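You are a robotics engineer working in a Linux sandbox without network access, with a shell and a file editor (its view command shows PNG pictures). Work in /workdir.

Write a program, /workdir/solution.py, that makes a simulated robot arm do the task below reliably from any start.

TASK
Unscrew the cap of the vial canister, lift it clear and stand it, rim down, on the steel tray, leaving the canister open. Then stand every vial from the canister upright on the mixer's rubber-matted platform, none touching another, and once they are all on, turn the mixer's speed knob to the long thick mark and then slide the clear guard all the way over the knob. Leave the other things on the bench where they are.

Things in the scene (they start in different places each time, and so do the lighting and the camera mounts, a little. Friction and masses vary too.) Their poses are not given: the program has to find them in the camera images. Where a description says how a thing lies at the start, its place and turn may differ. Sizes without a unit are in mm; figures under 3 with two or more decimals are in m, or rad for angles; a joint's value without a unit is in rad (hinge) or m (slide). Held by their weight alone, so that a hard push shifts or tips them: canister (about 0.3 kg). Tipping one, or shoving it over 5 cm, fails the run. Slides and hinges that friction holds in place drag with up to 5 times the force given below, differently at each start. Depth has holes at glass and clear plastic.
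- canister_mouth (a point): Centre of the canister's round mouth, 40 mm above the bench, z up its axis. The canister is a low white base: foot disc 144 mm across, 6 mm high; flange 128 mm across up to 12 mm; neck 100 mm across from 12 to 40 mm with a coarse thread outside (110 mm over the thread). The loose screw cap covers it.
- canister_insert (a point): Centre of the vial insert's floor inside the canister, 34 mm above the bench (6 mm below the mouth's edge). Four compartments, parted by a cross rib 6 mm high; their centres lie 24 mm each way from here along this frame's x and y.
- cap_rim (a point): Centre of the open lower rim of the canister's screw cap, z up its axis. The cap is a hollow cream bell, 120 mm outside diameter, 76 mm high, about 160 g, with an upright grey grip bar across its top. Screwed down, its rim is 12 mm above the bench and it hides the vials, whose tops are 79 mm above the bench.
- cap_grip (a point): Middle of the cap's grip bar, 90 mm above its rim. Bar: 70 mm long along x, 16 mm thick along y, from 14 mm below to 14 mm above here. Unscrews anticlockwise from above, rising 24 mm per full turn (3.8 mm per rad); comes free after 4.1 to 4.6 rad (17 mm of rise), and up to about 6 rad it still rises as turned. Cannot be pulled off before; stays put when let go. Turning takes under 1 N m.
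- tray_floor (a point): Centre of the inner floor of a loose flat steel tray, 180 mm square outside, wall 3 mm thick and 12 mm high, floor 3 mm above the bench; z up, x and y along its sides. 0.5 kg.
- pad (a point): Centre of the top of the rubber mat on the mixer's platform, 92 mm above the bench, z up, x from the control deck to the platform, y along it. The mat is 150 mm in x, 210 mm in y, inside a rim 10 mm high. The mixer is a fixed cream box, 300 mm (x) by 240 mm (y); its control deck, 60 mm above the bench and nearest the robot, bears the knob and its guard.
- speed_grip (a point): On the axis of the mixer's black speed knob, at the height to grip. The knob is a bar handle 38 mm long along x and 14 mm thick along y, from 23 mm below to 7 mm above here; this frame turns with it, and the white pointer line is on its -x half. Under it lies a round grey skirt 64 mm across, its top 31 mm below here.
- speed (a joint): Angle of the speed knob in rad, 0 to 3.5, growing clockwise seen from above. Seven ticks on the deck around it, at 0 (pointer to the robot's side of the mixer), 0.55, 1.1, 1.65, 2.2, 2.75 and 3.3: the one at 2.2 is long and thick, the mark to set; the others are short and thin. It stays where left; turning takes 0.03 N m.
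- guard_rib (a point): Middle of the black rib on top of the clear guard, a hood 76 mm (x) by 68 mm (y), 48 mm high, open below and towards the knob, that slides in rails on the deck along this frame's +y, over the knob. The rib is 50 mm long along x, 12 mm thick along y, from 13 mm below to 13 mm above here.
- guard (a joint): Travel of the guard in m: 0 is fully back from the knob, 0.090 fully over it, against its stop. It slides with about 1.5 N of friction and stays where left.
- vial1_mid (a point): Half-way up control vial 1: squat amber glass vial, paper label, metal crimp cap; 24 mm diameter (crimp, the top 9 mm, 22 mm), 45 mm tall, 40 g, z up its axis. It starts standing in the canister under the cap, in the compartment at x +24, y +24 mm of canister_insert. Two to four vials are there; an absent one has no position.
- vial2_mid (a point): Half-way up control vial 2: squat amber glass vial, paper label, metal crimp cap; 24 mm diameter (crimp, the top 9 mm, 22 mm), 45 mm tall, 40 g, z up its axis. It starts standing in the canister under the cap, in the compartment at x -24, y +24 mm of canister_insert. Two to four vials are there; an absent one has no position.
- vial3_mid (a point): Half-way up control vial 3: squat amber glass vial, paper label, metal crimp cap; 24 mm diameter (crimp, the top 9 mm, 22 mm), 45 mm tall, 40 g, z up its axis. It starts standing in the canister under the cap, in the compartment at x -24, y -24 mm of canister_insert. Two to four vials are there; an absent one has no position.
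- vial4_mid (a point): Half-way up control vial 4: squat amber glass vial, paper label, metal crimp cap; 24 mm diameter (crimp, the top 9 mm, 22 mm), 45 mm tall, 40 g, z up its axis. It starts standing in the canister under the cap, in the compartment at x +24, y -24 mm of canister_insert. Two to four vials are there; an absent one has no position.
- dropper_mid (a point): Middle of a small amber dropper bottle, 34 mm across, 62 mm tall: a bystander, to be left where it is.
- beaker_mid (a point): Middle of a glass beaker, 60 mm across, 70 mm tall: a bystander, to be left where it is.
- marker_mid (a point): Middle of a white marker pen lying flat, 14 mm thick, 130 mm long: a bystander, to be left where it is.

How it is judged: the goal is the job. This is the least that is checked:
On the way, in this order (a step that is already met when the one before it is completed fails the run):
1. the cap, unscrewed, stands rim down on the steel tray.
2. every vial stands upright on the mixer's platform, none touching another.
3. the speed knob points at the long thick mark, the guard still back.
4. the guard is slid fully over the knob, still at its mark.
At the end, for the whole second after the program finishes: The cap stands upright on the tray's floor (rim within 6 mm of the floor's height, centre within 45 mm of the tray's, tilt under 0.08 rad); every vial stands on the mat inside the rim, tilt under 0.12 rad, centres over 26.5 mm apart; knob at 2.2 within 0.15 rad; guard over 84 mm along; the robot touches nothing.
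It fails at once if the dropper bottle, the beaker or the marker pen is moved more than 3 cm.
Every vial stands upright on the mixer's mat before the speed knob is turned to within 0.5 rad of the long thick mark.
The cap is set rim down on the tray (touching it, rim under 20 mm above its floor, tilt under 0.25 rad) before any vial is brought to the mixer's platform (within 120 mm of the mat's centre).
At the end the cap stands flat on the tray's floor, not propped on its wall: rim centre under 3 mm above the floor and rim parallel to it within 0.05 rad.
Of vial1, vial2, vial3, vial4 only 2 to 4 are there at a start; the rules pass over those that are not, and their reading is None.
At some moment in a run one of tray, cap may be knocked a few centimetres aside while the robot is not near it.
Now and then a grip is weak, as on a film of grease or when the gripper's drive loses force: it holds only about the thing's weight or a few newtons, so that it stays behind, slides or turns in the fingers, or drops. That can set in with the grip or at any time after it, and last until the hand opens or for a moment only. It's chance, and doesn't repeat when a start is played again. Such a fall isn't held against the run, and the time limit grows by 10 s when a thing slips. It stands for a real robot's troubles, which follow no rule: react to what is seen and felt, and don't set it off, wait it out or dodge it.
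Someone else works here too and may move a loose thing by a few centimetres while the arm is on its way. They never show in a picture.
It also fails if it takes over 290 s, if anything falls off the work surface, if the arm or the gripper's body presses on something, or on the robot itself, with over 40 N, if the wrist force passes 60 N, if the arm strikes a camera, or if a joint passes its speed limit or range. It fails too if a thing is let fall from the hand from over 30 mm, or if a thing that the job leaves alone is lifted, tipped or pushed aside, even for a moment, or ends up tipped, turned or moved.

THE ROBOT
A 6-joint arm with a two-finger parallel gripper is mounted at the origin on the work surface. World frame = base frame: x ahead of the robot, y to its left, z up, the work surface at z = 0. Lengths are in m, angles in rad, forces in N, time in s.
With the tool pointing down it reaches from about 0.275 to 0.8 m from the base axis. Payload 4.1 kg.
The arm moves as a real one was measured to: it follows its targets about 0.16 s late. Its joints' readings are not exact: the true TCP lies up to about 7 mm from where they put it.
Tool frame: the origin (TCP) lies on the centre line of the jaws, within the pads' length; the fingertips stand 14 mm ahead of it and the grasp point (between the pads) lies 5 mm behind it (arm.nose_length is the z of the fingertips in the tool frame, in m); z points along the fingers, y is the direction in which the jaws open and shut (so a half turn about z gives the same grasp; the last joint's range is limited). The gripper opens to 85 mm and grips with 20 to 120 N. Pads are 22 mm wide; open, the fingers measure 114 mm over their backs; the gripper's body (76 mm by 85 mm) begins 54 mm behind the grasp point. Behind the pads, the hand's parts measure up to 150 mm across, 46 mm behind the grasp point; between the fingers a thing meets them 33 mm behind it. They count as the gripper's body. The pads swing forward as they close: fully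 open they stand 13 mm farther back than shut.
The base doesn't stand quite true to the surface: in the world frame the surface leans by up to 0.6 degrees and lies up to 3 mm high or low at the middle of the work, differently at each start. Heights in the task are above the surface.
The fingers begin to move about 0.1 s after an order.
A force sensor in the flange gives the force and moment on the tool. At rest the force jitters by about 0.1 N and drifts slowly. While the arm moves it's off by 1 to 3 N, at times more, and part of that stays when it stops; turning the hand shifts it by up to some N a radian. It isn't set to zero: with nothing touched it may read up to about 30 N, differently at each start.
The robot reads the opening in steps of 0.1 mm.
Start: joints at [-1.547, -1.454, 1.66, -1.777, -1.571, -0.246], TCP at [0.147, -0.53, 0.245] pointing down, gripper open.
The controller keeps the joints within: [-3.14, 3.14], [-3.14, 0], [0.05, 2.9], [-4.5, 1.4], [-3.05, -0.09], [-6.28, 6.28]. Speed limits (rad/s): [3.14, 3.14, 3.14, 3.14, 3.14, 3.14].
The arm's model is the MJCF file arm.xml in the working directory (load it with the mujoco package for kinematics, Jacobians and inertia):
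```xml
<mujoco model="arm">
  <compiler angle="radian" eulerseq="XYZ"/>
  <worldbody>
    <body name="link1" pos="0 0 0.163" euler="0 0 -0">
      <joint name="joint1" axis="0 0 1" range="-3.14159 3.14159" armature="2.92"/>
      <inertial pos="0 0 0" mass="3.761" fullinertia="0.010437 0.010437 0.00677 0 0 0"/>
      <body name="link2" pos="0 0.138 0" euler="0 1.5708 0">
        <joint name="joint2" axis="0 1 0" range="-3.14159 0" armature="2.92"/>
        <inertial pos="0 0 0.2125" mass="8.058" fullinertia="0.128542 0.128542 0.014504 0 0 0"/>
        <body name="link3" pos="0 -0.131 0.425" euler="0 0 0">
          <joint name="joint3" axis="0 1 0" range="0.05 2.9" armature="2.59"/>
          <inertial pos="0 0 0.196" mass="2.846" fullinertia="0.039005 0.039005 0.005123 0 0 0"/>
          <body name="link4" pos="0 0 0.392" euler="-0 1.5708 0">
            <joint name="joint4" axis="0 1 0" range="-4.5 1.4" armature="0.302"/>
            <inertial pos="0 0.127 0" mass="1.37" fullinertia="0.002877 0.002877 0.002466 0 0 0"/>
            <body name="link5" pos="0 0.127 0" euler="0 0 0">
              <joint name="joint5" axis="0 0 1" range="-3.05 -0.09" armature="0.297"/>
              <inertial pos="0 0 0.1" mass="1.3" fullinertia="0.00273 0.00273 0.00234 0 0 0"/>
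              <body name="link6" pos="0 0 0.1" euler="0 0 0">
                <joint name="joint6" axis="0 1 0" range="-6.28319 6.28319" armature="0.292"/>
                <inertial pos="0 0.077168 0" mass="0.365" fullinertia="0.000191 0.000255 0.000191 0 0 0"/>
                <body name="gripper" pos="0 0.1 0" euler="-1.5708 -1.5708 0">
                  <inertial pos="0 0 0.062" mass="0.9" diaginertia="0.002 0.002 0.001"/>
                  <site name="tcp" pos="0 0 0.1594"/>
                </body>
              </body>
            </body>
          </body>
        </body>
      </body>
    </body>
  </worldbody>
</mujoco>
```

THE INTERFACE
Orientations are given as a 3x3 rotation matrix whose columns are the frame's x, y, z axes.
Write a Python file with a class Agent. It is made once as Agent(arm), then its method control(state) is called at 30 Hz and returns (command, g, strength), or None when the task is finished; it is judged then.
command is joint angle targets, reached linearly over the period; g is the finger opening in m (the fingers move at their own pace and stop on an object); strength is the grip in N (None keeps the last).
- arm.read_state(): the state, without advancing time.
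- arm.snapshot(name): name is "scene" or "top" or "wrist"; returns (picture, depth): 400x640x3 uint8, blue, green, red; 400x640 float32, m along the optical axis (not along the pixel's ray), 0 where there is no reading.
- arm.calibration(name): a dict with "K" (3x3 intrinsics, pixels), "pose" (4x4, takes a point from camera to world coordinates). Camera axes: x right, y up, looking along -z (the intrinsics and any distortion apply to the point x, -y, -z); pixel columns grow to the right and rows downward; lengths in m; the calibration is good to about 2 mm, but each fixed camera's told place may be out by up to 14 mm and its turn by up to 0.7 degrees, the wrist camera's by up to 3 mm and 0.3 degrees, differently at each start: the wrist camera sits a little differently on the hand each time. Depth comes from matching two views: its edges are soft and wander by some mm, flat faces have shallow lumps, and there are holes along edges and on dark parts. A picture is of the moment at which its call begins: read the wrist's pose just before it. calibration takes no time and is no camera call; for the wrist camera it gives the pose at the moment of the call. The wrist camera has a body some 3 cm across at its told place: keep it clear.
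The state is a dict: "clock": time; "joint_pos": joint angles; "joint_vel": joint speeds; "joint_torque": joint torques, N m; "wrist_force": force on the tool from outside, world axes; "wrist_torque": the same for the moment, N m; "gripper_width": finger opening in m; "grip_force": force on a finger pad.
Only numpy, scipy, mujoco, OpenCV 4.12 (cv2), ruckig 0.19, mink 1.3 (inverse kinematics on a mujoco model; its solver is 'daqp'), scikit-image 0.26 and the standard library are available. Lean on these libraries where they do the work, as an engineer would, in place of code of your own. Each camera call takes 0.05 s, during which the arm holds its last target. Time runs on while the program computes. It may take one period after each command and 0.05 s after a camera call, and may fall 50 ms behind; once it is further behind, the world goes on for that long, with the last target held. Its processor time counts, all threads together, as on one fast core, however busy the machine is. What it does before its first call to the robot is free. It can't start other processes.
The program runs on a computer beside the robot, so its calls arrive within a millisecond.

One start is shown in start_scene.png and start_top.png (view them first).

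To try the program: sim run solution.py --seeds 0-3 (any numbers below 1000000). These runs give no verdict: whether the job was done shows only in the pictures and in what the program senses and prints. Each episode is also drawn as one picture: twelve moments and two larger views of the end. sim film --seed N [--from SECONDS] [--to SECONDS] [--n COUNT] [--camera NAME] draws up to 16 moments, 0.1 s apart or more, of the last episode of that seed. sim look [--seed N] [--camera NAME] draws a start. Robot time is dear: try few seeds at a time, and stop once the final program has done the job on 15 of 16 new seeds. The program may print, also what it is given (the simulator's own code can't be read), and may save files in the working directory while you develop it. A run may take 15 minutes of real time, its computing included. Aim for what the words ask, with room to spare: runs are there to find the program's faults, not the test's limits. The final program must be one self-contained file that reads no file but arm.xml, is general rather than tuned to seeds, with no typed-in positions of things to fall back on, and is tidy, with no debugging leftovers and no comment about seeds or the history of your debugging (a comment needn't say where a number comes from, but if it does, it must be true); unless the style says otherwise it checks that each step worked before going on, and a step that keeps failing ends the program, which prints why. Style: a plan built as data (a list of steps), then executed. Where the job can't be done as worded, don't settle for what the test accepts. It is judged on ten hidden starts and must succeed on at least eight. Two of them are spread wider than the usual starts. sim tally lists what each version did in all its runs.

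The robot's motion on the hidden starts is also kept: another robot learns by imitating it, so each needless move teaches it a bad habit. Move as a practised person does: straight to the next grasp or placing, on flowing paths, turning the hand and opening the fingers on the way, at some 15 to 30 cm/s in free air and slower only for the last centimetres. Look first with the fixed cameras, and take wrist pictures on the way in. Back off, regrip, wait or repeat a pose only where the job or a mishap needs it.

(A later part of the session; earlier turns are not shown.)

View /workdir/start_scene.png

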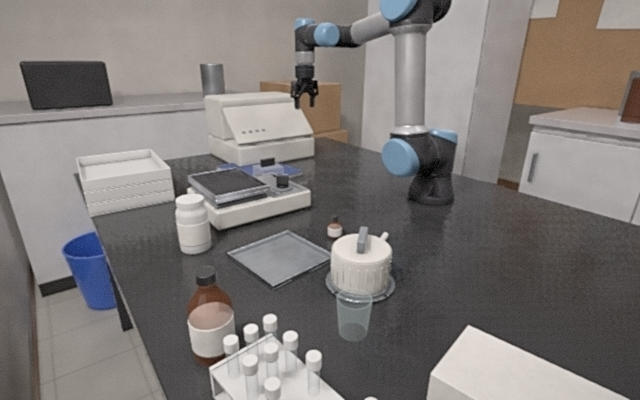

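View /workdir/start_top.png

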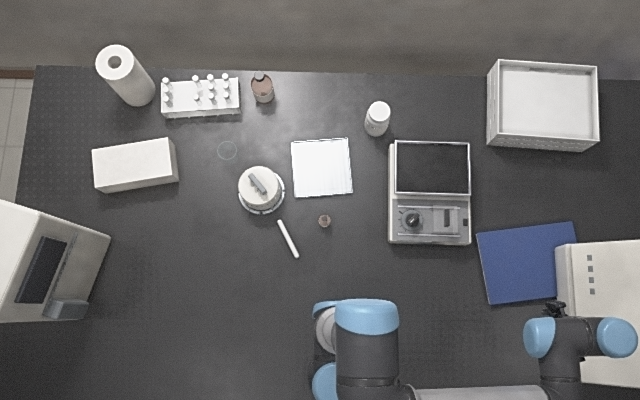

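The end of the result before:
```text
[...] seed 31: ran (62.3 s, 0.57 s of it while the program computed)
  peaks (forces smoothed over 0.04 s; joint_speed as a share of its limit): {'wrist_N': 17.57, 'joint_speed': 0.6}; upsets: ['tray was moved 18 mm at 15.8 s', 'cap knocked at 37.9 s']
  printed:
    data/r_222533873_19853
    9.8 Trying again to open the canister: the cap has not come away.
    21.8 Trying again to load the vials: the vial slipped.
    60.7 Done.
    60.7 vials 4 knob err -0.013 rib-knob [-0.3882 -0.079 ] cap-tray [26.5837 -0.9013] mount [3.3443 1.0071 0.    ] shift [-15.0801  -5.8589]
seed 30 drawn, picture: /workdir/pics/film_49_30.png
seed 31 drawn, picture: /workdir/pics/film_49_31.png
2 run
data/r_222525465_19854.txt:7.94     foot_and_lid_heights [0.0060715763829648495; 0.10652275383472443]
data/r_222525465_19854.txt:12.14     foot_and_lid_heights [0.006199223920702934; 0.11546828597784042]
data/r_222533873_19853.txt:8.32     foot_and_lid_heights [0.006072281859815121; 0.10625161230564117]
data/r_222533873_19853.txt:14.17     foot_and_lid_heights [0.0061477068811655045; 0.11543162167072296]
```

```bash
cd /workdir; sim run solution.py --seeds 100-107; cat > ends.py <<'E'
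import cv2,glob,sys,os,numpy as np
I=[]
for s in range(int(sys.argv[1]),int(sys.argv[1])+8):
    im=cv2.imread(max(glob.glob(f'pics/film_*_{s}.png'),key=os.path.getmtime))[675:];im=np.hstack([im[:,40:560],im[:,660:1140]]);cv2.putText(im,str(s),(5,25),0,.8,(0,255,0),2);I.append(im)
cv2.imwrite('m.png',np.vstack([np.hstack(I[i:i+2]) for i in range(0,8,2)]))
E
python ends.py 100
```

View /workdir/m.png

```text
seed 100: ran (41.19 s, 1.14 s of it while the program computed)
  peaks (forces smoothed over 0.04 s; joint_speed as a share of its limit): {'wrist_N': 16.11, 'joint_speed': 0.6}; upsets: ['cap knocked at 13.4 s']
  printed:
    Done.
seed 101: ran (45.48 s, 0.78 s of it while the program computed)
  peaks (forces smoothed over 0.04 s; joint_speed as a share of its limit): {'wrist_N': 13.22, 'joint_speed': 0.6}; upsets: ['tray knocked at 31.4 s']
  printed:
    Done.
seed 102: ran (42.31 s, 1.09 s of it while the program computed)
  peaks (forces smoothed over 0.04 s; joint_speed as a share of its limit): {'wrist_N': 14.42, 'joint_speed': 0.6}; upsets: ['tray was moved 26 mm at 10.1 s', 'cap knocked at 13.9 s']
  printed:
    Done.
seed 103: ran (47.35 s, 1.02 s of it while the program computed)
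  peaks (forces smoothed over 0.04 s; joint_speed as a share of its limit): {'wrist_N': 15.48, 'joint_speed': 0.6}; upsets: ['tray was moved 18 mm at 10.8 s', 'cap knocked at 24.1 s']
  printed:
    Done.
seed 104: ran (39.98 s)
  peaks (forces smoothed over 0.04 s; joint_speed as a share of its limit): {'wrist_N': 20.48, 'joint_speed': 0.6}; upsets: ['tray knocked at 30.0 s']
  printed:
    Done.
seed 105: ran (38.08 s, 0.19 s of it while the program computed)
  peaks (forces smoothed over 0.04 s; joint_speed as a share of its limit): {'wrist_N': 15.2, 'joint_speed': 0.6}; upsets: ['tray was moved 29 mm at 8.7 s', 'tray knocked at 30.1 s']
  printed:
    Done.
seed 106: ran (49.87 s)
  peaks (forces smoothed over 0.04 s; joint_speed as a share of its limit): {'wrist_N': 16.42, 'joint_speed': 0.6}; upsets: ['tray knocked at 46.5 s']
  printed:
    Done.
seed 107: ran (43.93 s, 1.16 s of it while the program computed)
  peaks (forces smoothed over 0.04 s; joint_speed as a share of its limit): {'wrist_N': 13.67, 'joint_speed': 0.6}
  printed:
    Done.
seed 100 drawn, picture: /workdir/pics/film_57_100.png
seed 101 drawn, picture: /workdir/pics/film_57_101.png
seed 102 drawn, picture: /workdir/pics/film_57_102.png
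seed 103 drawn, picture: /workdir/pics/film_57_103.png
seed 104 drawn, picture: /workdir/pics/film_57_104.png
seed 105 drawn, picture: /workdir/pics/film_57_105.png
seed 106 drawn, picture: /workdir/pics/film_57_106.png
seed 107 drawn, picture: /workdir/pics/film_57_107.png
8 run
```

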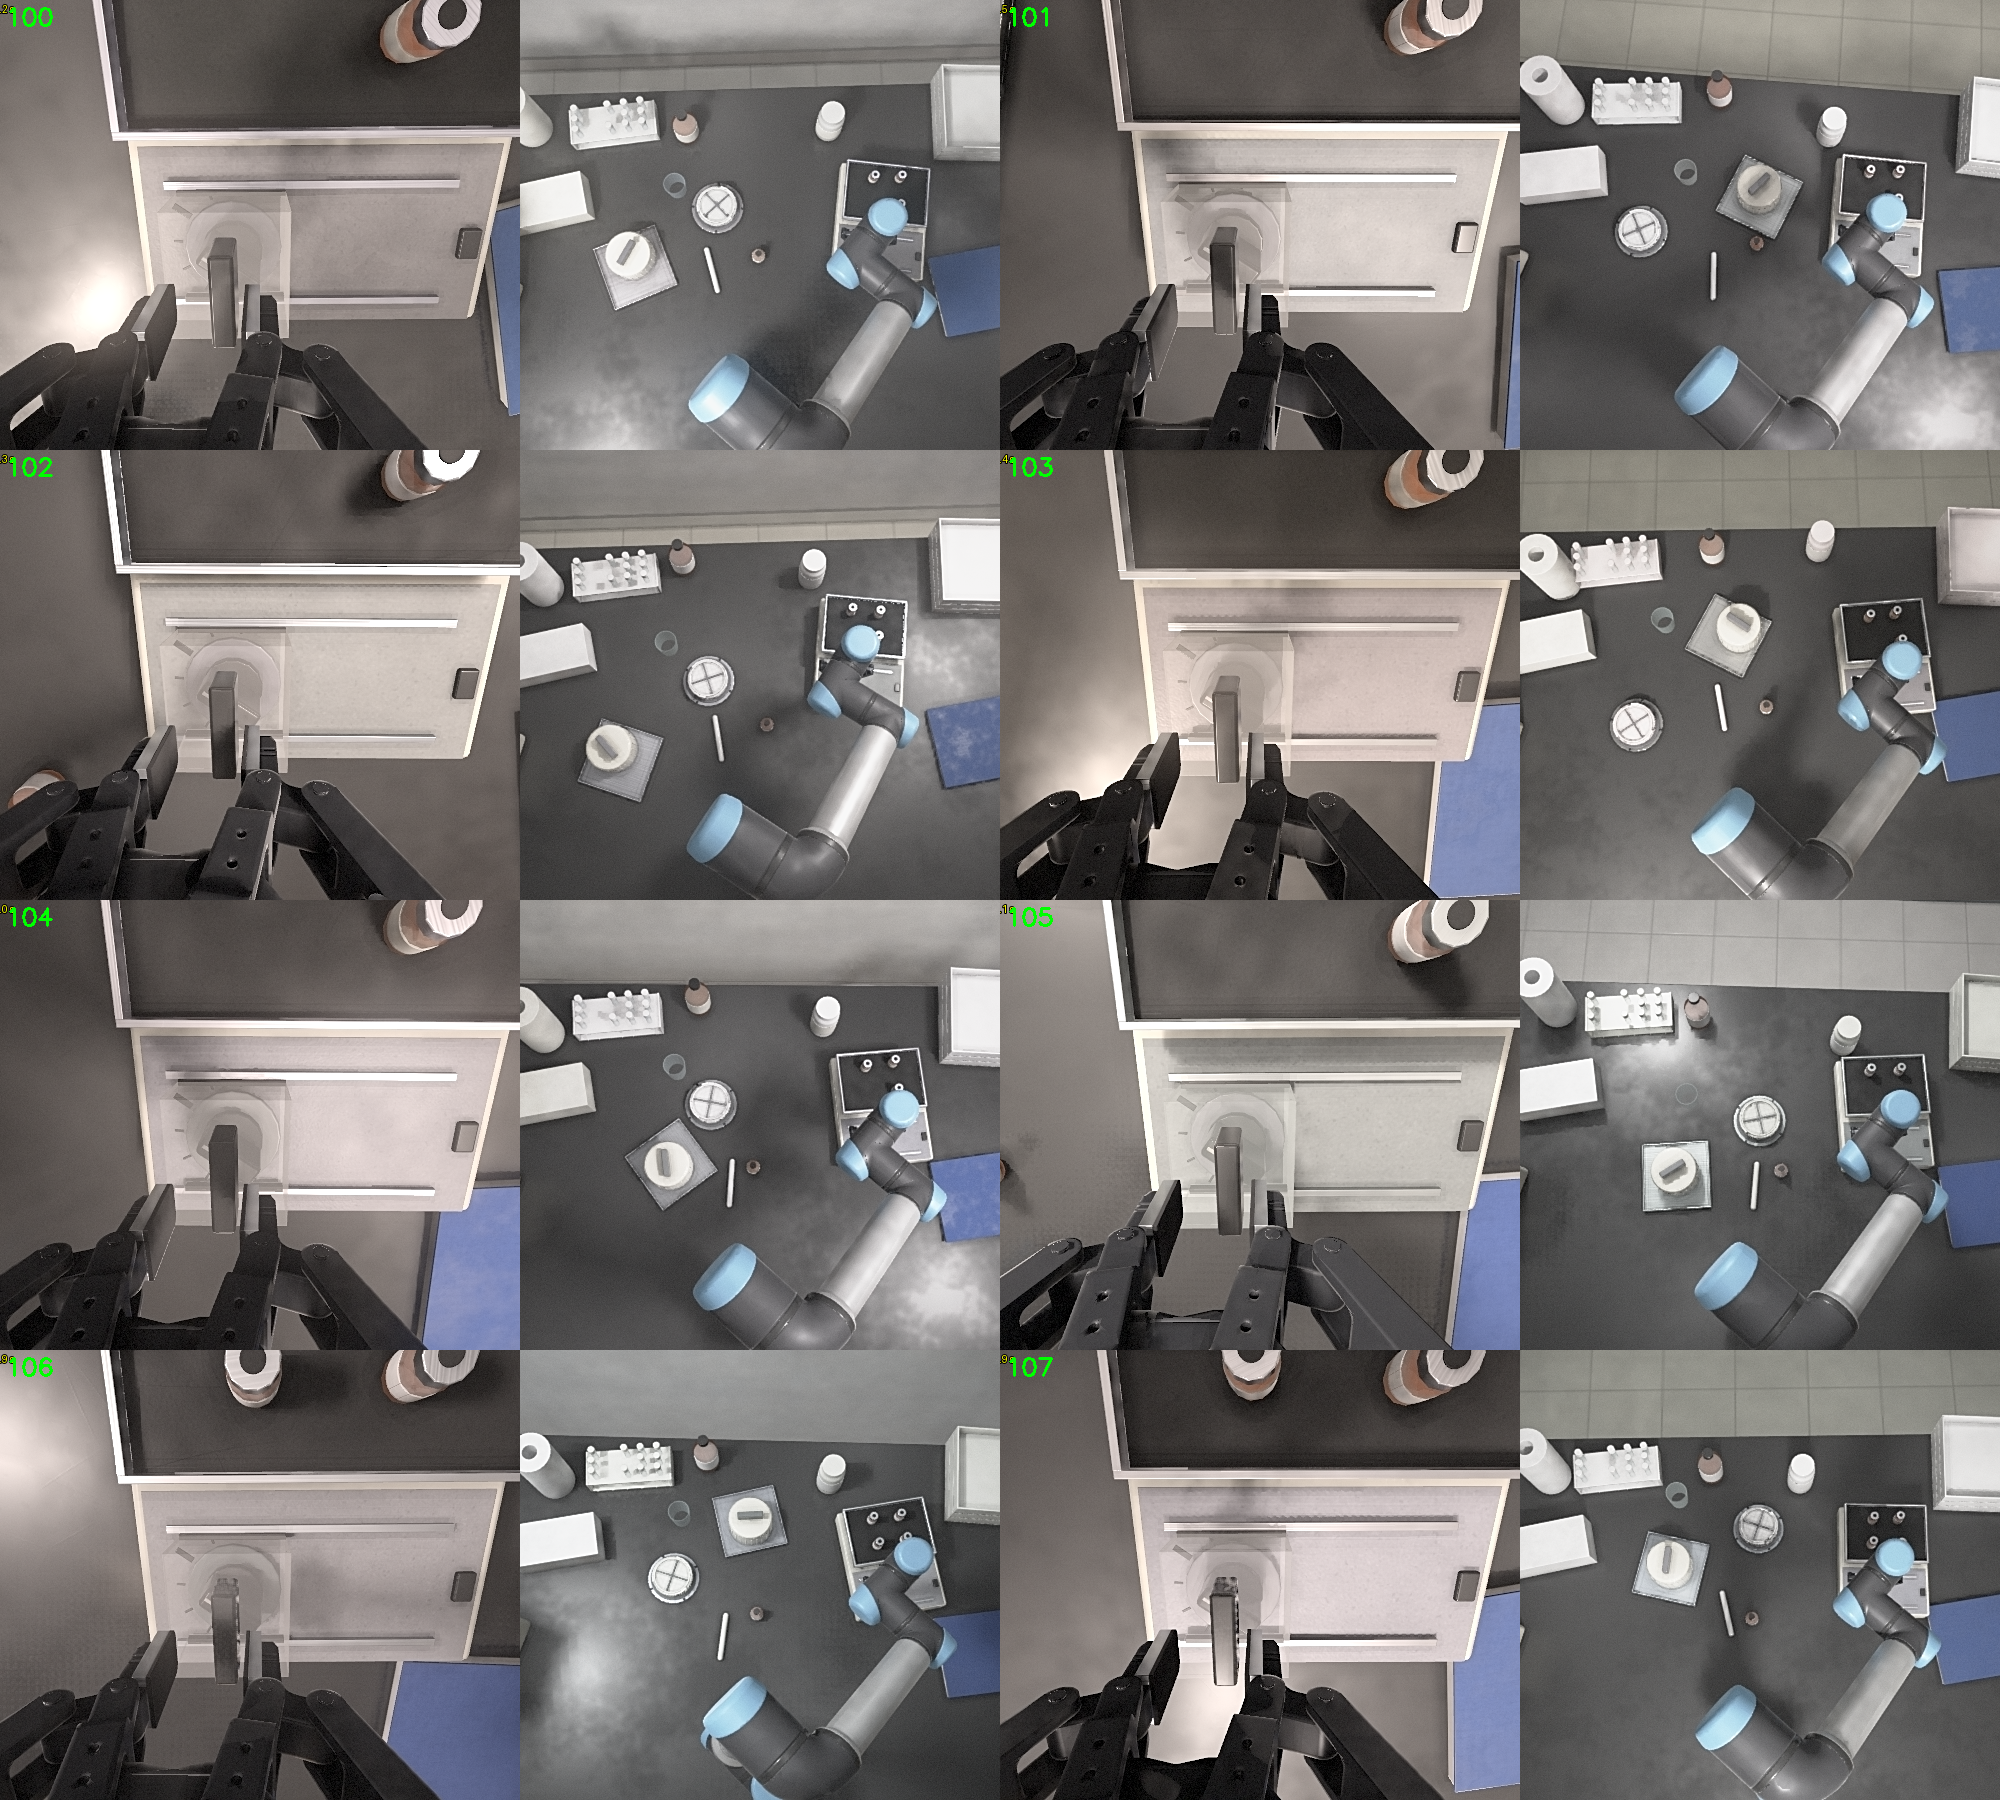

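```bash
cd /workdir; sim run solution.py --seeds 108-115; python ends.py 108; sim tally | tail -5
```

View /workdir/m.png

```text
seed 108: ran (47.13 s, 0.81 s of it while the program computed)
  peaks (forces smoothed over 0.04 s; joint_speed as a share of its limit): {'wrist_N': 22.48, 'joint_speed': 0.6}; upsets: ['tray was moved 27 mm at 9.7 s']
  printed:
    Done.
seed 109: ran (36.85 s, 0.67 s of it while the program computed)
  peaks (forces smoothed over 0.04 s; joint_speed as a share of its limit): {'wrist_N': 22.01, 'joint_speed': 0.6}
  printed:
    Done.
seed 110: ran (50.13 s, 1.08 s of it while the program computed)
  peaks (forces smoothed over 0.04 s; joint_speed as a share of its limit): {'wrist_N': 18.16, 'joint_speed': 0.6}
  printed:
    Done.
seed 111: ran (40.05 s, 0.88 s of it while the program computed)
  peaks (forces smoothed over 0.04 s; joint_speed as a share of its limit): {'wrist_N': 16.96, 'joint_speed': 0.6}; upsets: ['tray knocked at 13.3 s']
  printed:
    Done.
seed 112: ran (35.28 s, 1.34 s of it while the program computed)
  peaks (forces smoothed over 0.04 s; joint_speed as a share of its limit): {'wrist_N': 21.54, 'joint_speed': 0.6}
  printed:
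    Done.
seed 113: ran (31.38 s, 0.13 s of it while the program computed)
  peaks (forces smoothed over 0.04 s; joint_speed as a share of its limit): {'wrist_N': 17.65, 'joint_speed': 0.6}
  printed:
    Done.
seed 114: ran (36.68 s, 0.36 s of it while the program computed)
  peaks (forces smoothed over 0.04 s; joint_speed as a share of its limit): {'wrist_N': 17.93, 'joint_speed': 0.6}; upsets: ['tray knocked at 9.2 s']
  printed:
    Done.
seed 115: ran (36.35 s, 0.15 s of it while the program computed)
  peaks (forces smoothed over 0.04 s; joint_speed as a share of its limit): {'wrist_N': 20.28, 'joint_speed': 0.6}
  printed:
    Done.
seed 108 drawn, picture: /workdir/pics/film_65_108.png
seed 109 drawn, picture: /workdir/pics/film_65_109.png
seed 110 drawn, picture: /workdir/pics/film_65_110.png
seed 111 drawn, picture: /workdir/pics/film_65_111.png
seed 112 drawn, picture: /workdir/pics/film_65_112.png
seed 113 drawn, picture: /workdir/pics/film_65_113.png
seed 114 drawn, picture: /workdir/pics/film_65_114.png
seed 115 drawn, picture: /workdir/pics/film_65_115.png
8 run
version 12, dev.py: 8 runs, on seeds 20-27; peak wrist force 0 N, highest fall 0 mm, largest shift of a thing to be left alone 0 mm
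version 13, dev.py: 8 runs, on seeds 20-27; peak wrist force 37 N, highest fall 2 mm, largest shift of a thing to be left alone 223 mm
version 14, dev.py: 4 runs, on seeds 23,28-30; peak wrist force 60 N, highest fall 0 mm, largest shift of a thing to be left alone 3 mm
version 15, ex3.py: 2 runs, on seeds 30-31; peak wrist force 20 N, highest fall 0 mm, largest shift of a thing to be left alone 1 mm
version 16, solution.py as it stands: 16 runs, on seeds 100-115; peak wrist force 22 N, highest fall 0 mm, largest shift of a thing to be left alone 18 mm
```

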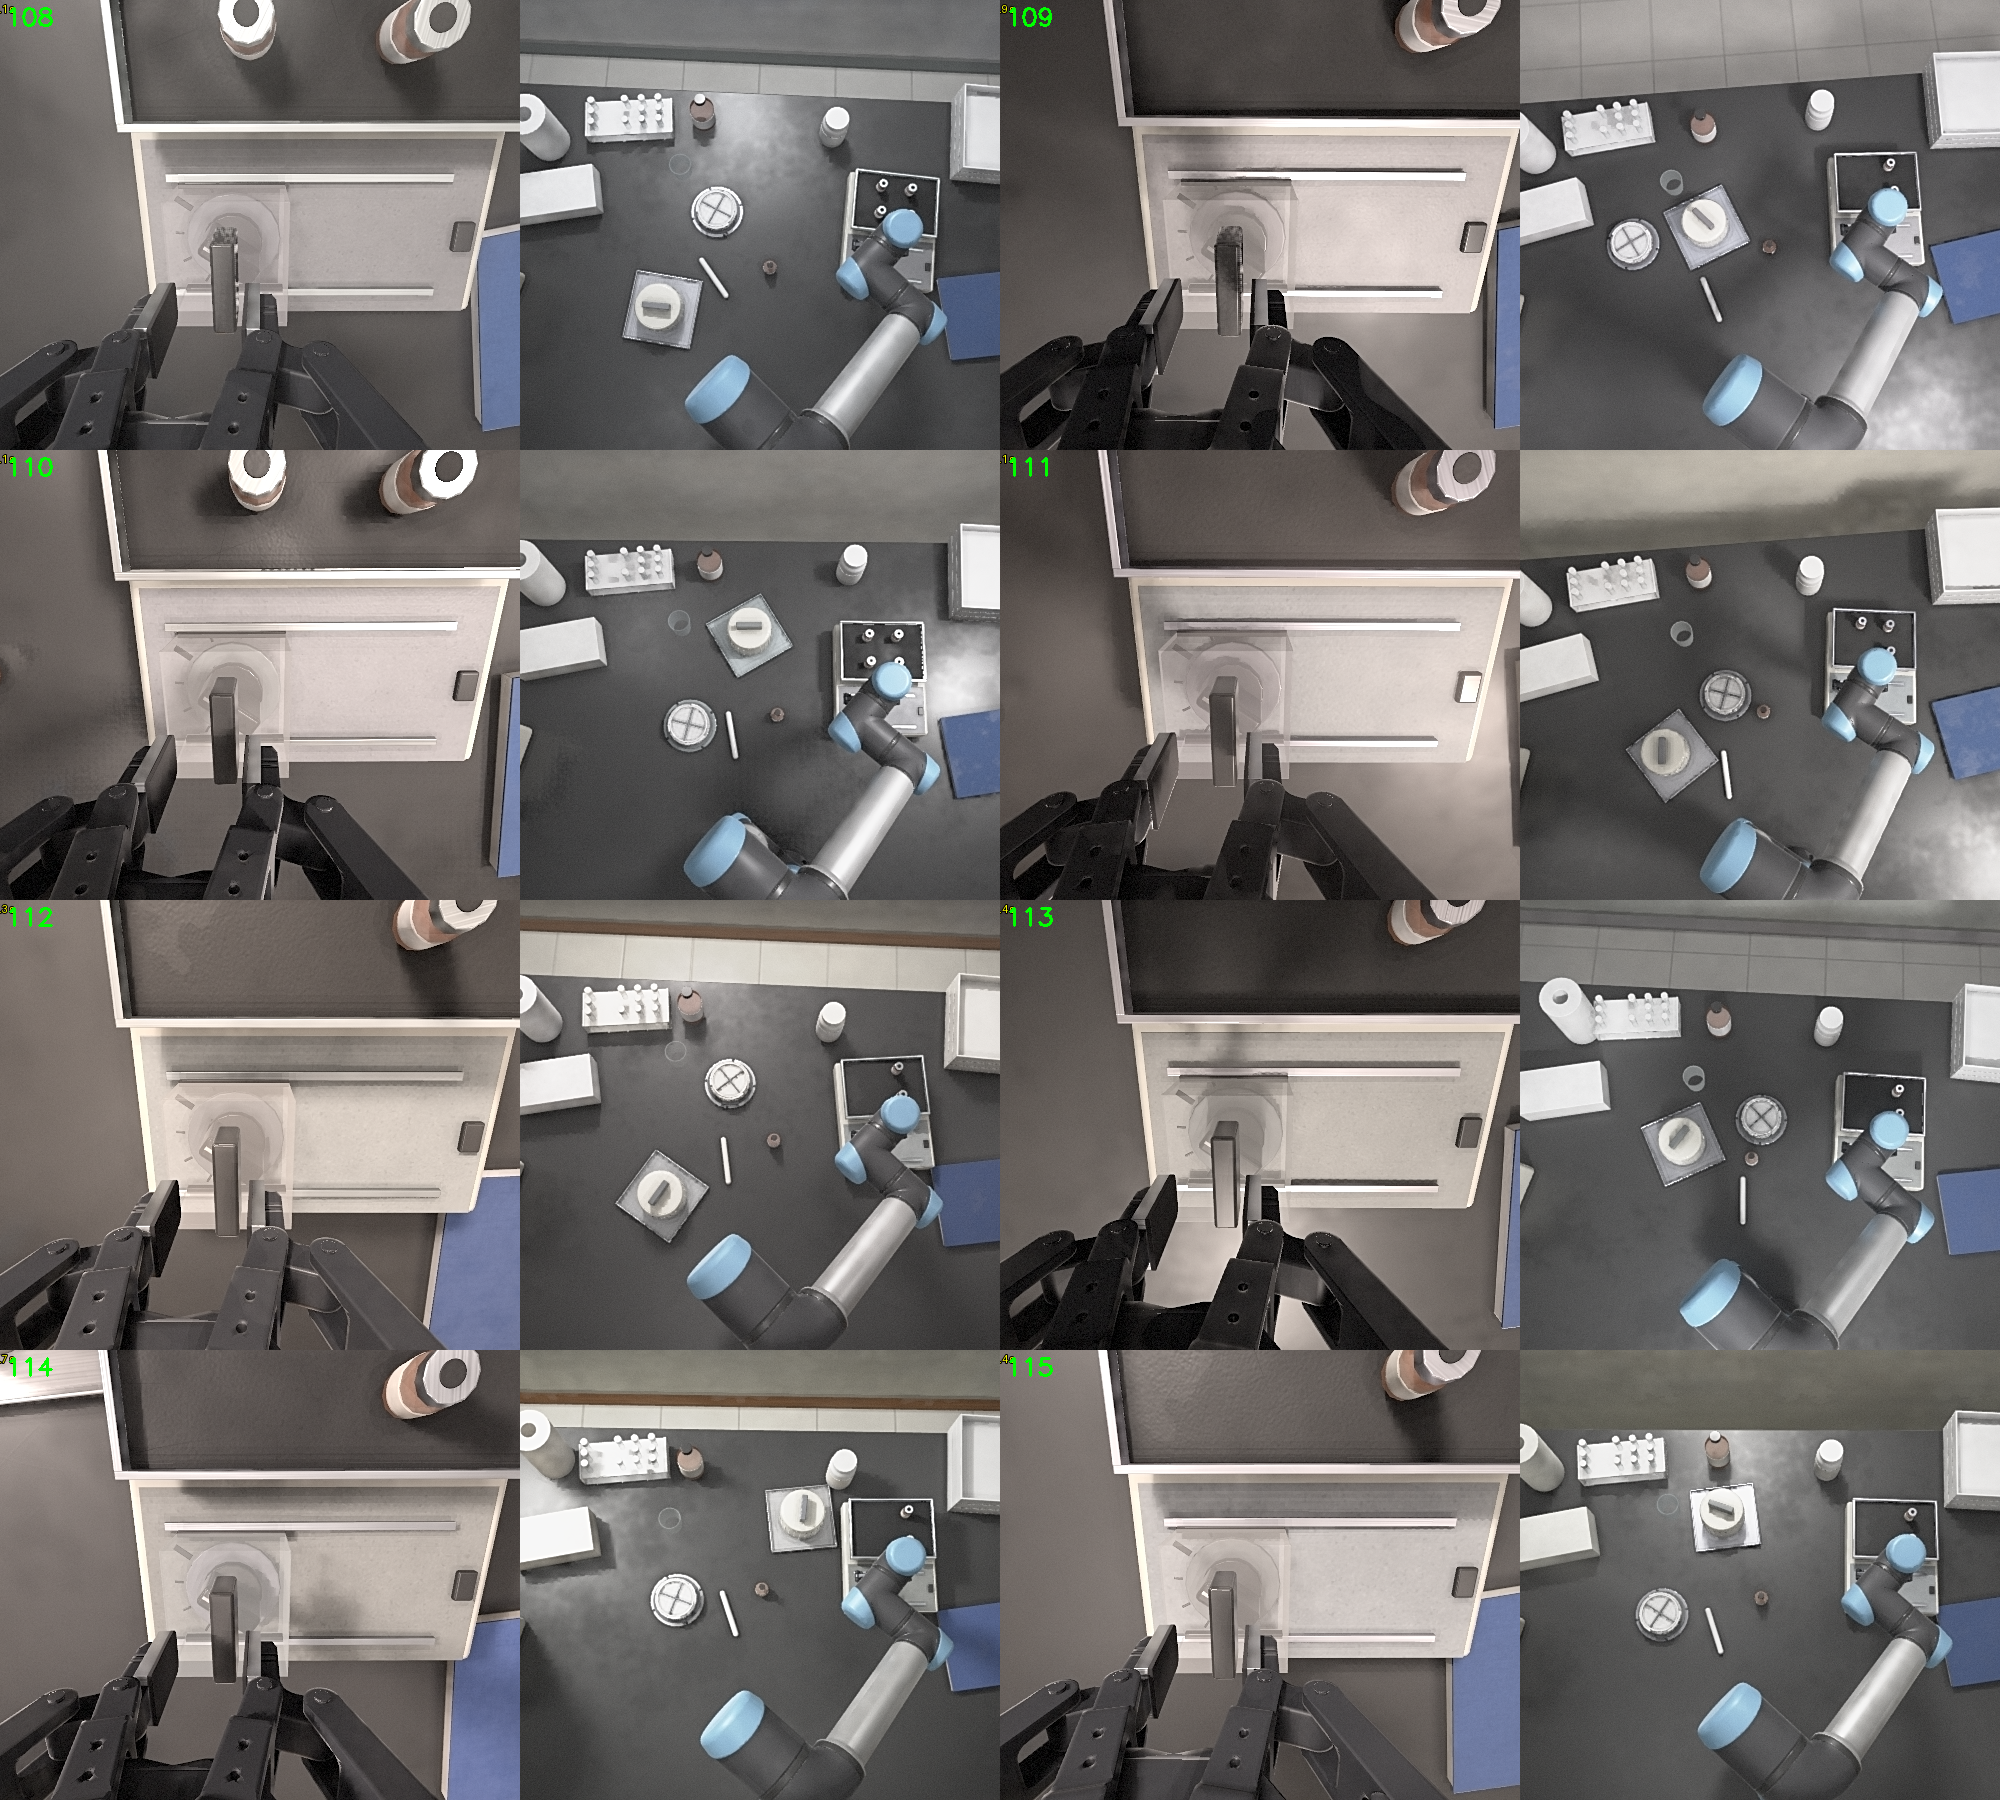

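```bash
cd /workdir; sim tally | cut -c1-170; for s in $(seq 100 115); do sim film --seed $s --n 2 --camera top; done | tail -2; python -c "
import cv2,glob,os
print(cv2.imread(max(glob.glob('pics/part_*_115.png'),key=os.path.getmtime)).shape)"
```

```text
versions 1-4: 8 runs
version 5, ex2.py: 1 runs, on seeds 3; peak wrist force 12 N, highest fall 0 mm, largest shift of a thing to be left alone 19 mm
version 6, ex2.py: 1 runs, on seeds 3; peak wrist force 6 N, highest fall 0 mm, largest shift of a thing to be left alone 13 mm
version 7, dev.py: 8 runs, on seeds 3,6-12; peak wrist force 24 N, highest fall 1 mm, largest shift of a thing to be left alone 5 mm
version 8, ex3.py: 3 runs, on seeds 3,9,12; peak wrist force 31 N, highest fall 1 mm, largest shift of a thing to be left alone 3 mm
version 9, ex3.py: 2 runs, on seeds 3,9; peak wrist force 16 N, highest fall 1 mm, largest shift of a thing to be left alone 1 mm
version 10, ex3.py: 2 runs, on seeds 3,5; peak wrist force 0 N, highest fall 0 mm, largest shift of a thing to be left alone 0 mm
version 11, ex3.py: 2 runs, on seeds 3,5; peak wrist force 40 N, highest fall 6 mm, largest shift of a thing to be left alone 1 mm
version 12, dev.py: 8 runs, on seeds 20-27; peak wrist force 0 N, highest fall 0 mm, largest shift of a thing to be left alone 0 mm
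version 13, dev.py: 8 runs, on seeds 20-27; peak wrist force 37 N, highest fall 2 mm, largest shift of a thing to be left alone 223 mm
version 14, dev.py: 4 runs, on seeds 23,28-30; peak wrist force 60 N, highest fall 0 mm, largest shift of a thing to be left alone 3 mm
version 15, ex3.py: 2 runs, on seeds 30-31; peak wrist force 20 N, highest fall 0 mm, largest shift of a thing to be left alone 1 mm
version 16, solution.py as it stands: 16 runs, on seeds 100-115; peak wrist force 22 N, highest fall 0 mm, largest shift of a thing to be left alone 18 mm
picture: /workdir/pics/part_16_114.png
picture: /workdir/pics/part_17_115.png
(450, 1200, 3)
```

```bash
cd /workdir; python -c "
import cv2,glob,os,numpy as np
I=[]
for s in range(100,116):
    im=cv2.imread(max(glob.glob(f'pics/part_*_{s}.png'),key=os.path.getmtime),0);a,b=im[60:380,:600][:,80:440],im[60:380,600:][:,80:440]
    o=cv2.resize(cv2.merge([b,b,a]),None,fx=1.38,fy=1.38);cv2.putText(o,str(s),(5,25),0,.8,(0,255,0),2);I.append(o)
cv2.imwrite('m.png',np.vstack([np.hstack(I[i:i+4]) for i in range(0,16,4)]))"
```

View /workdir/m.png

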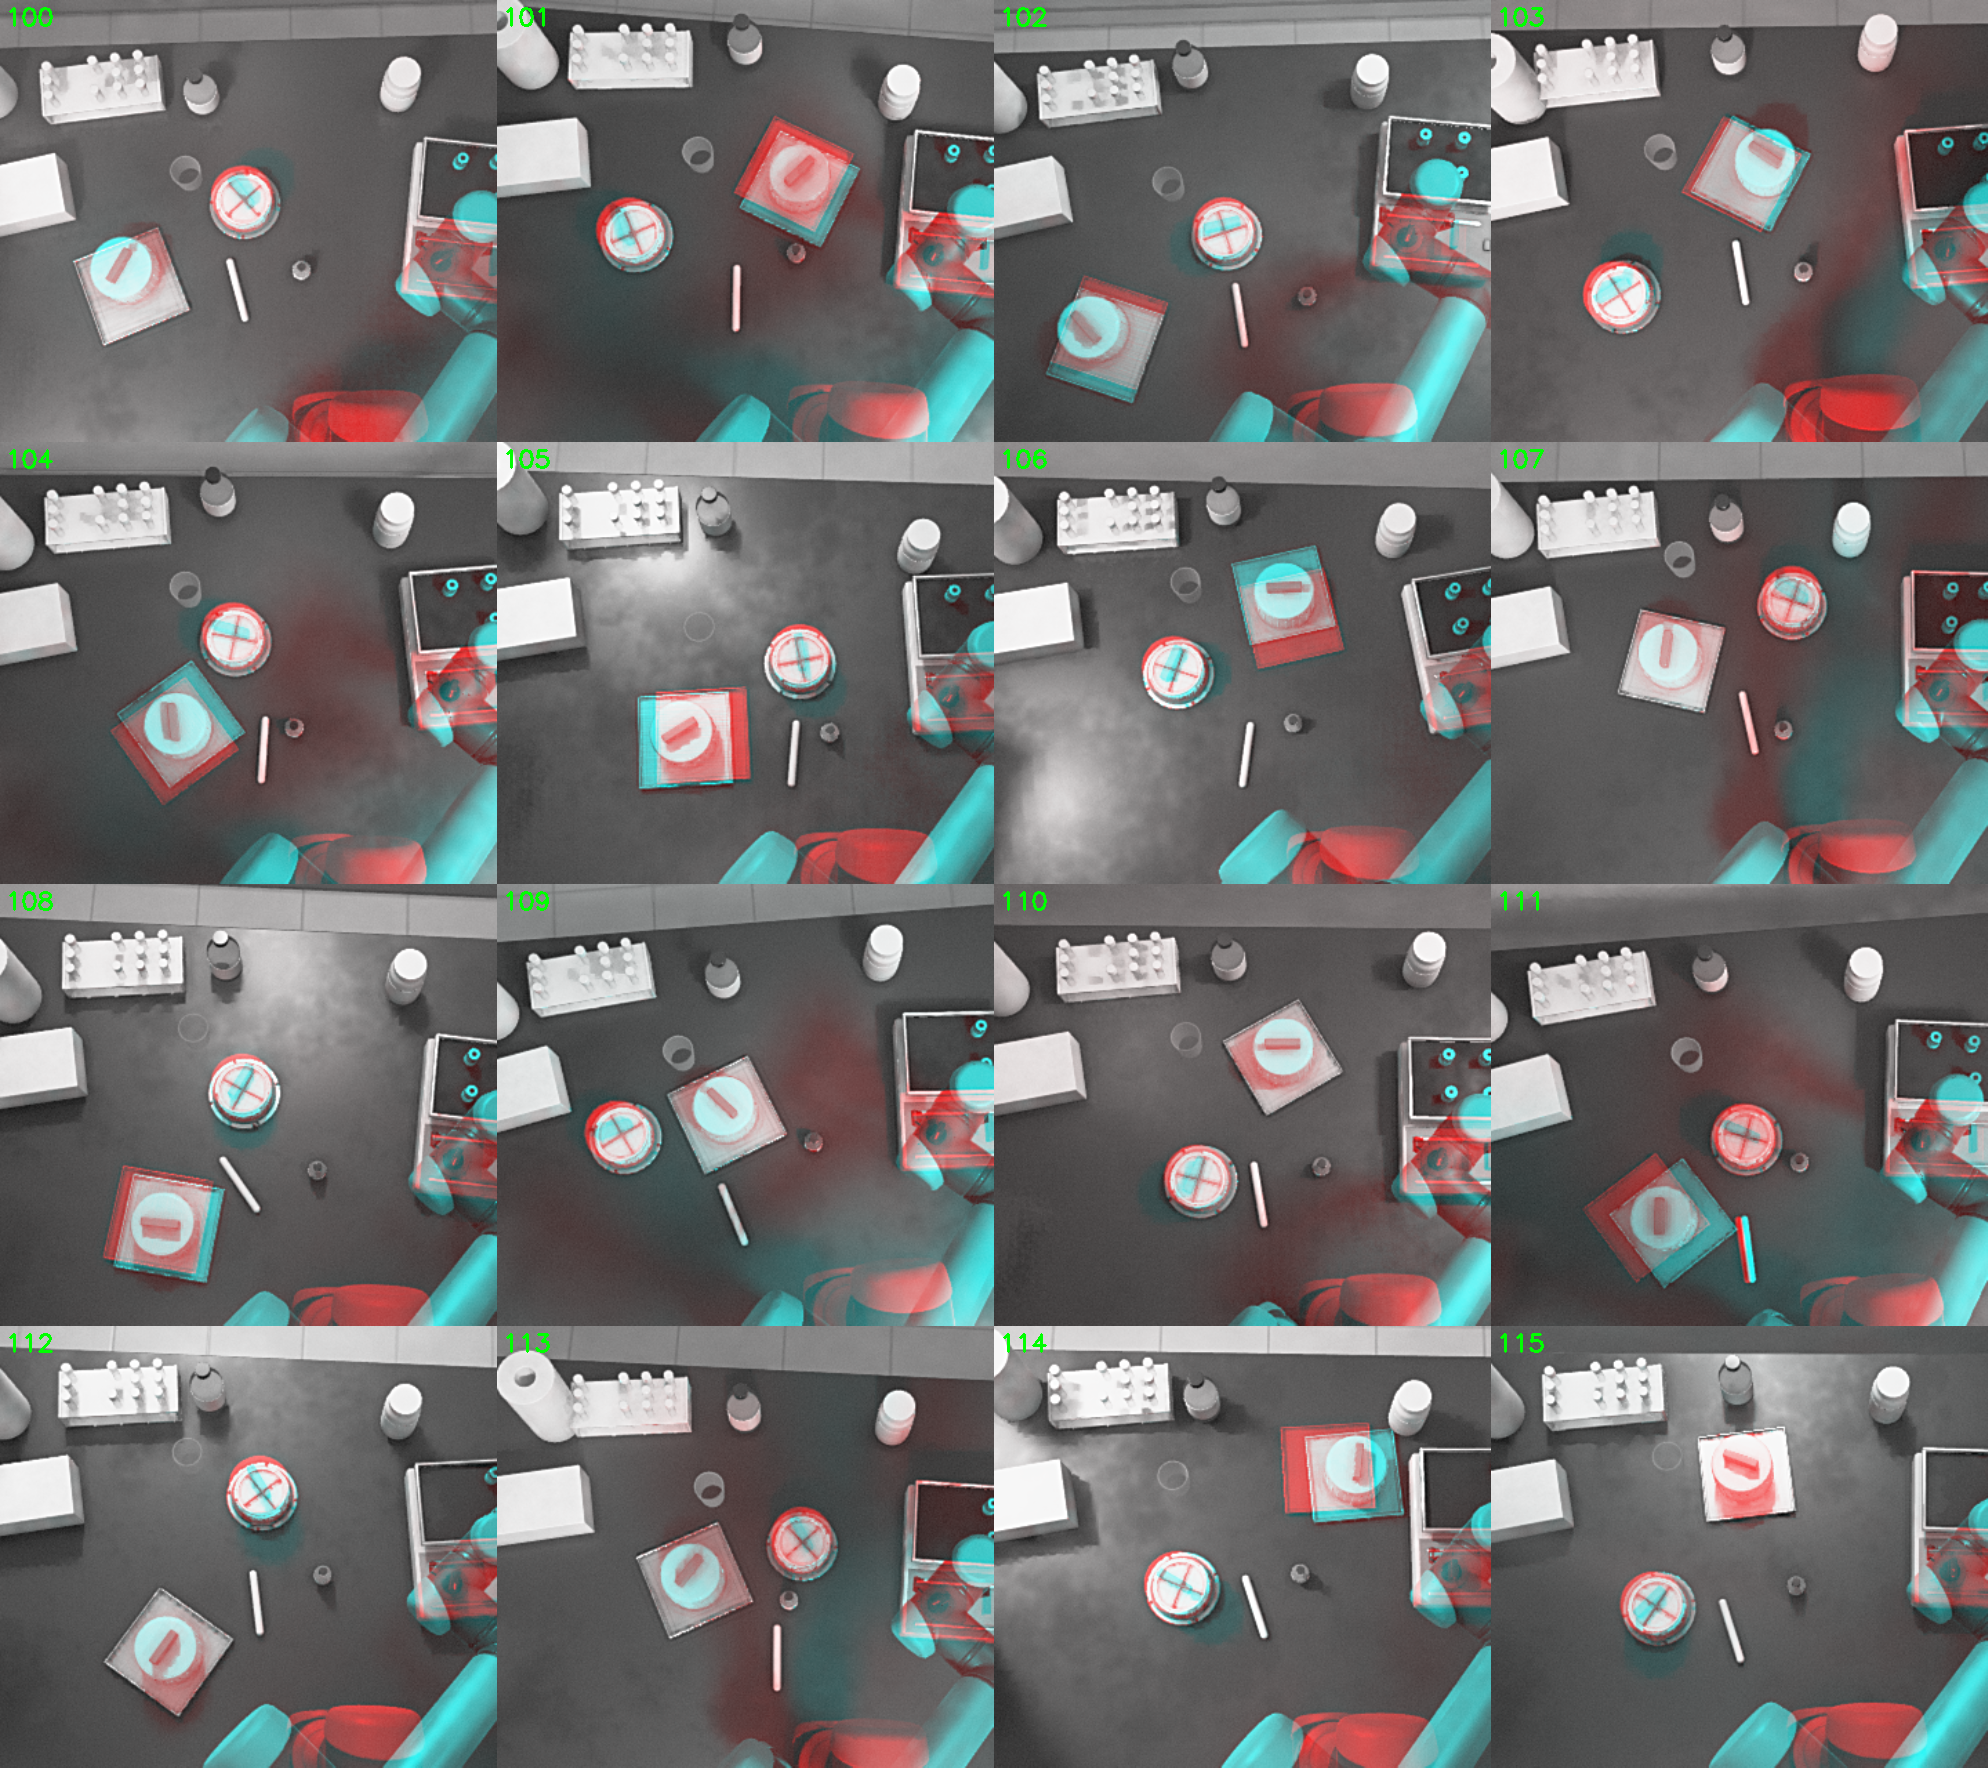

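```bash
cd /workdir && sim film --seed 111 --from 13 --to 14.2 --n 8 --camera scene; sim tally | tail -20; python -c "import ast;ast.parse(open('solution.py').read());print('ok')"; wc -l solution.py; grep -n -i -E "seed|debug|imwrite|open\(" solution.py
```

```text
picture: /workdir/pics/part_18_111.png
versions 1-4: 8 runs
version 5, ex2.py: 1 runs, on seeds 3; peak wrist force 12 N, highest fall 0 mm, largest shift of a thing to be left alone 19 mm
version 6, ex2.py: 1 runs, on seeds 3; peak wrist force 6 N, highest fall 0 mm, largest shift of a thing to be left alone 13 mm
version 7, dev.py: 8 runs, on seeds 3,6-12; peak wrist force 24 N, highest fall 1 mm, largest shift of a thing to be left alone 5 mm
version 8, ex3.py: 3 runs, on seeds 3,9,12; peak wrist force 31 N, highest fall 1 mm, largest shift of a thing to be left alone 3 mm
version 9, ex3.py: 2 runs, on seeds 3,9; peak wrist force 16 N, highest fall 1 mm, largest shift of a thing to be left alone 1 mm
version 10, ex3.py: 2 runs, on seeds 3,5; peak wrist force 0 N, highest fall 0 mm, largest shift of a thing to be left alone 0 mm
version 11, ex3.py: 2 runs, on seeds 3,5; peak wrist force 40 N, highest fall 6 mm, largest shift of a thing to be left alone 1 mm
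version 12, dev.py: 8 runs, on seeds 20-27; peak wrist force 0 N, highest fall 0 mm, largest shift of a thing to be left alone 0 mm
version 13, dev.py: 8 runs, on seeds 20-27; peak wrist force 37 N, highest fall 2 mm, largest shift of a thing to be left alone 223 mm
version 14, dev.py: 4 runs, on seeds 23,28-30; peak wrist force 60 N, highest fall 0 mm, largest shift of a thing to be left alone 3 mm
version 15, ex3.py: 2 runs, on seeds 30-31; peak wrist force 20 N, highest fall 0 mm, largest shift of a thing to be left alone 1 mm
version 16, solution.py as it stands: 16 runs, on seeds 100-115; peak wrist force 22 N, highest fall 0 mm, largest shift of a thing to be left alone 18 mm
ok
1488 solution.py
```

View /workdir/pics/part_18_111.png

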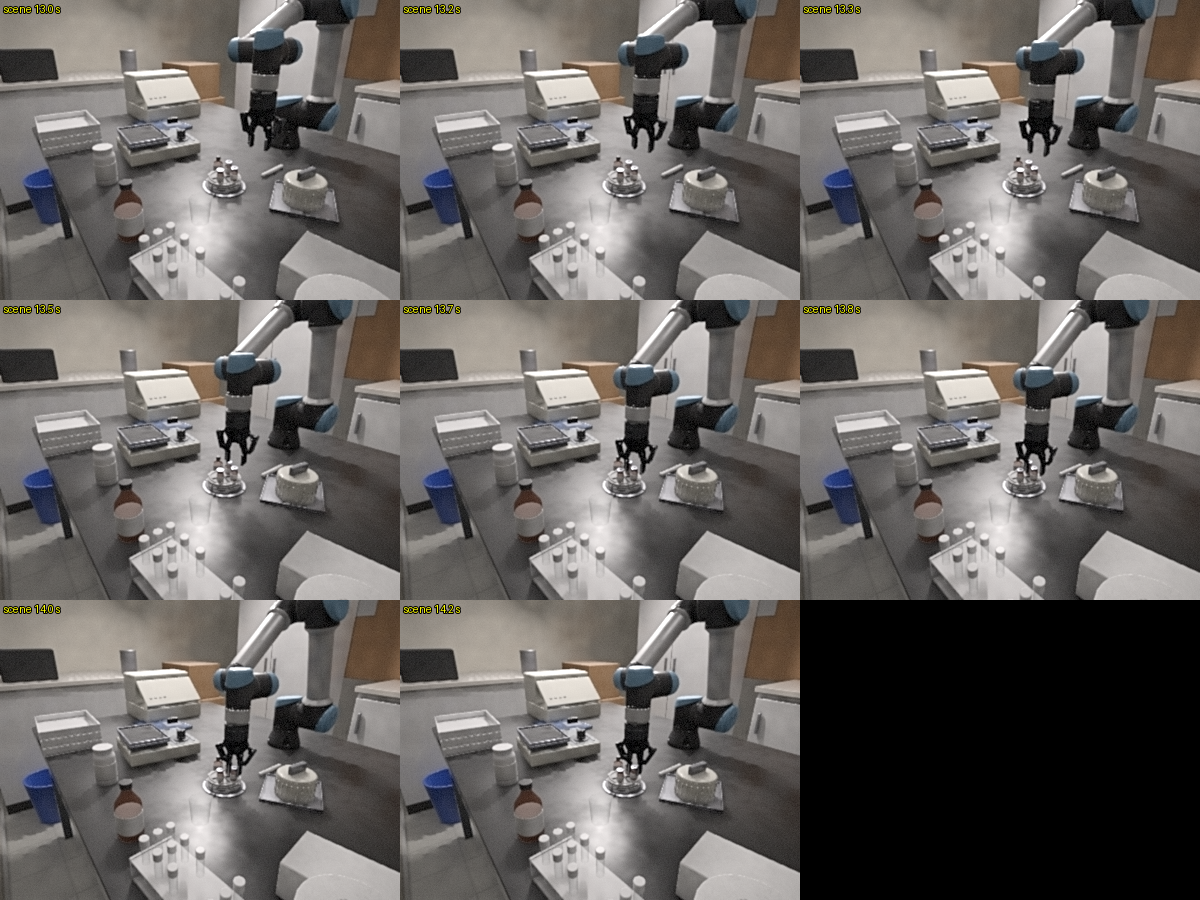

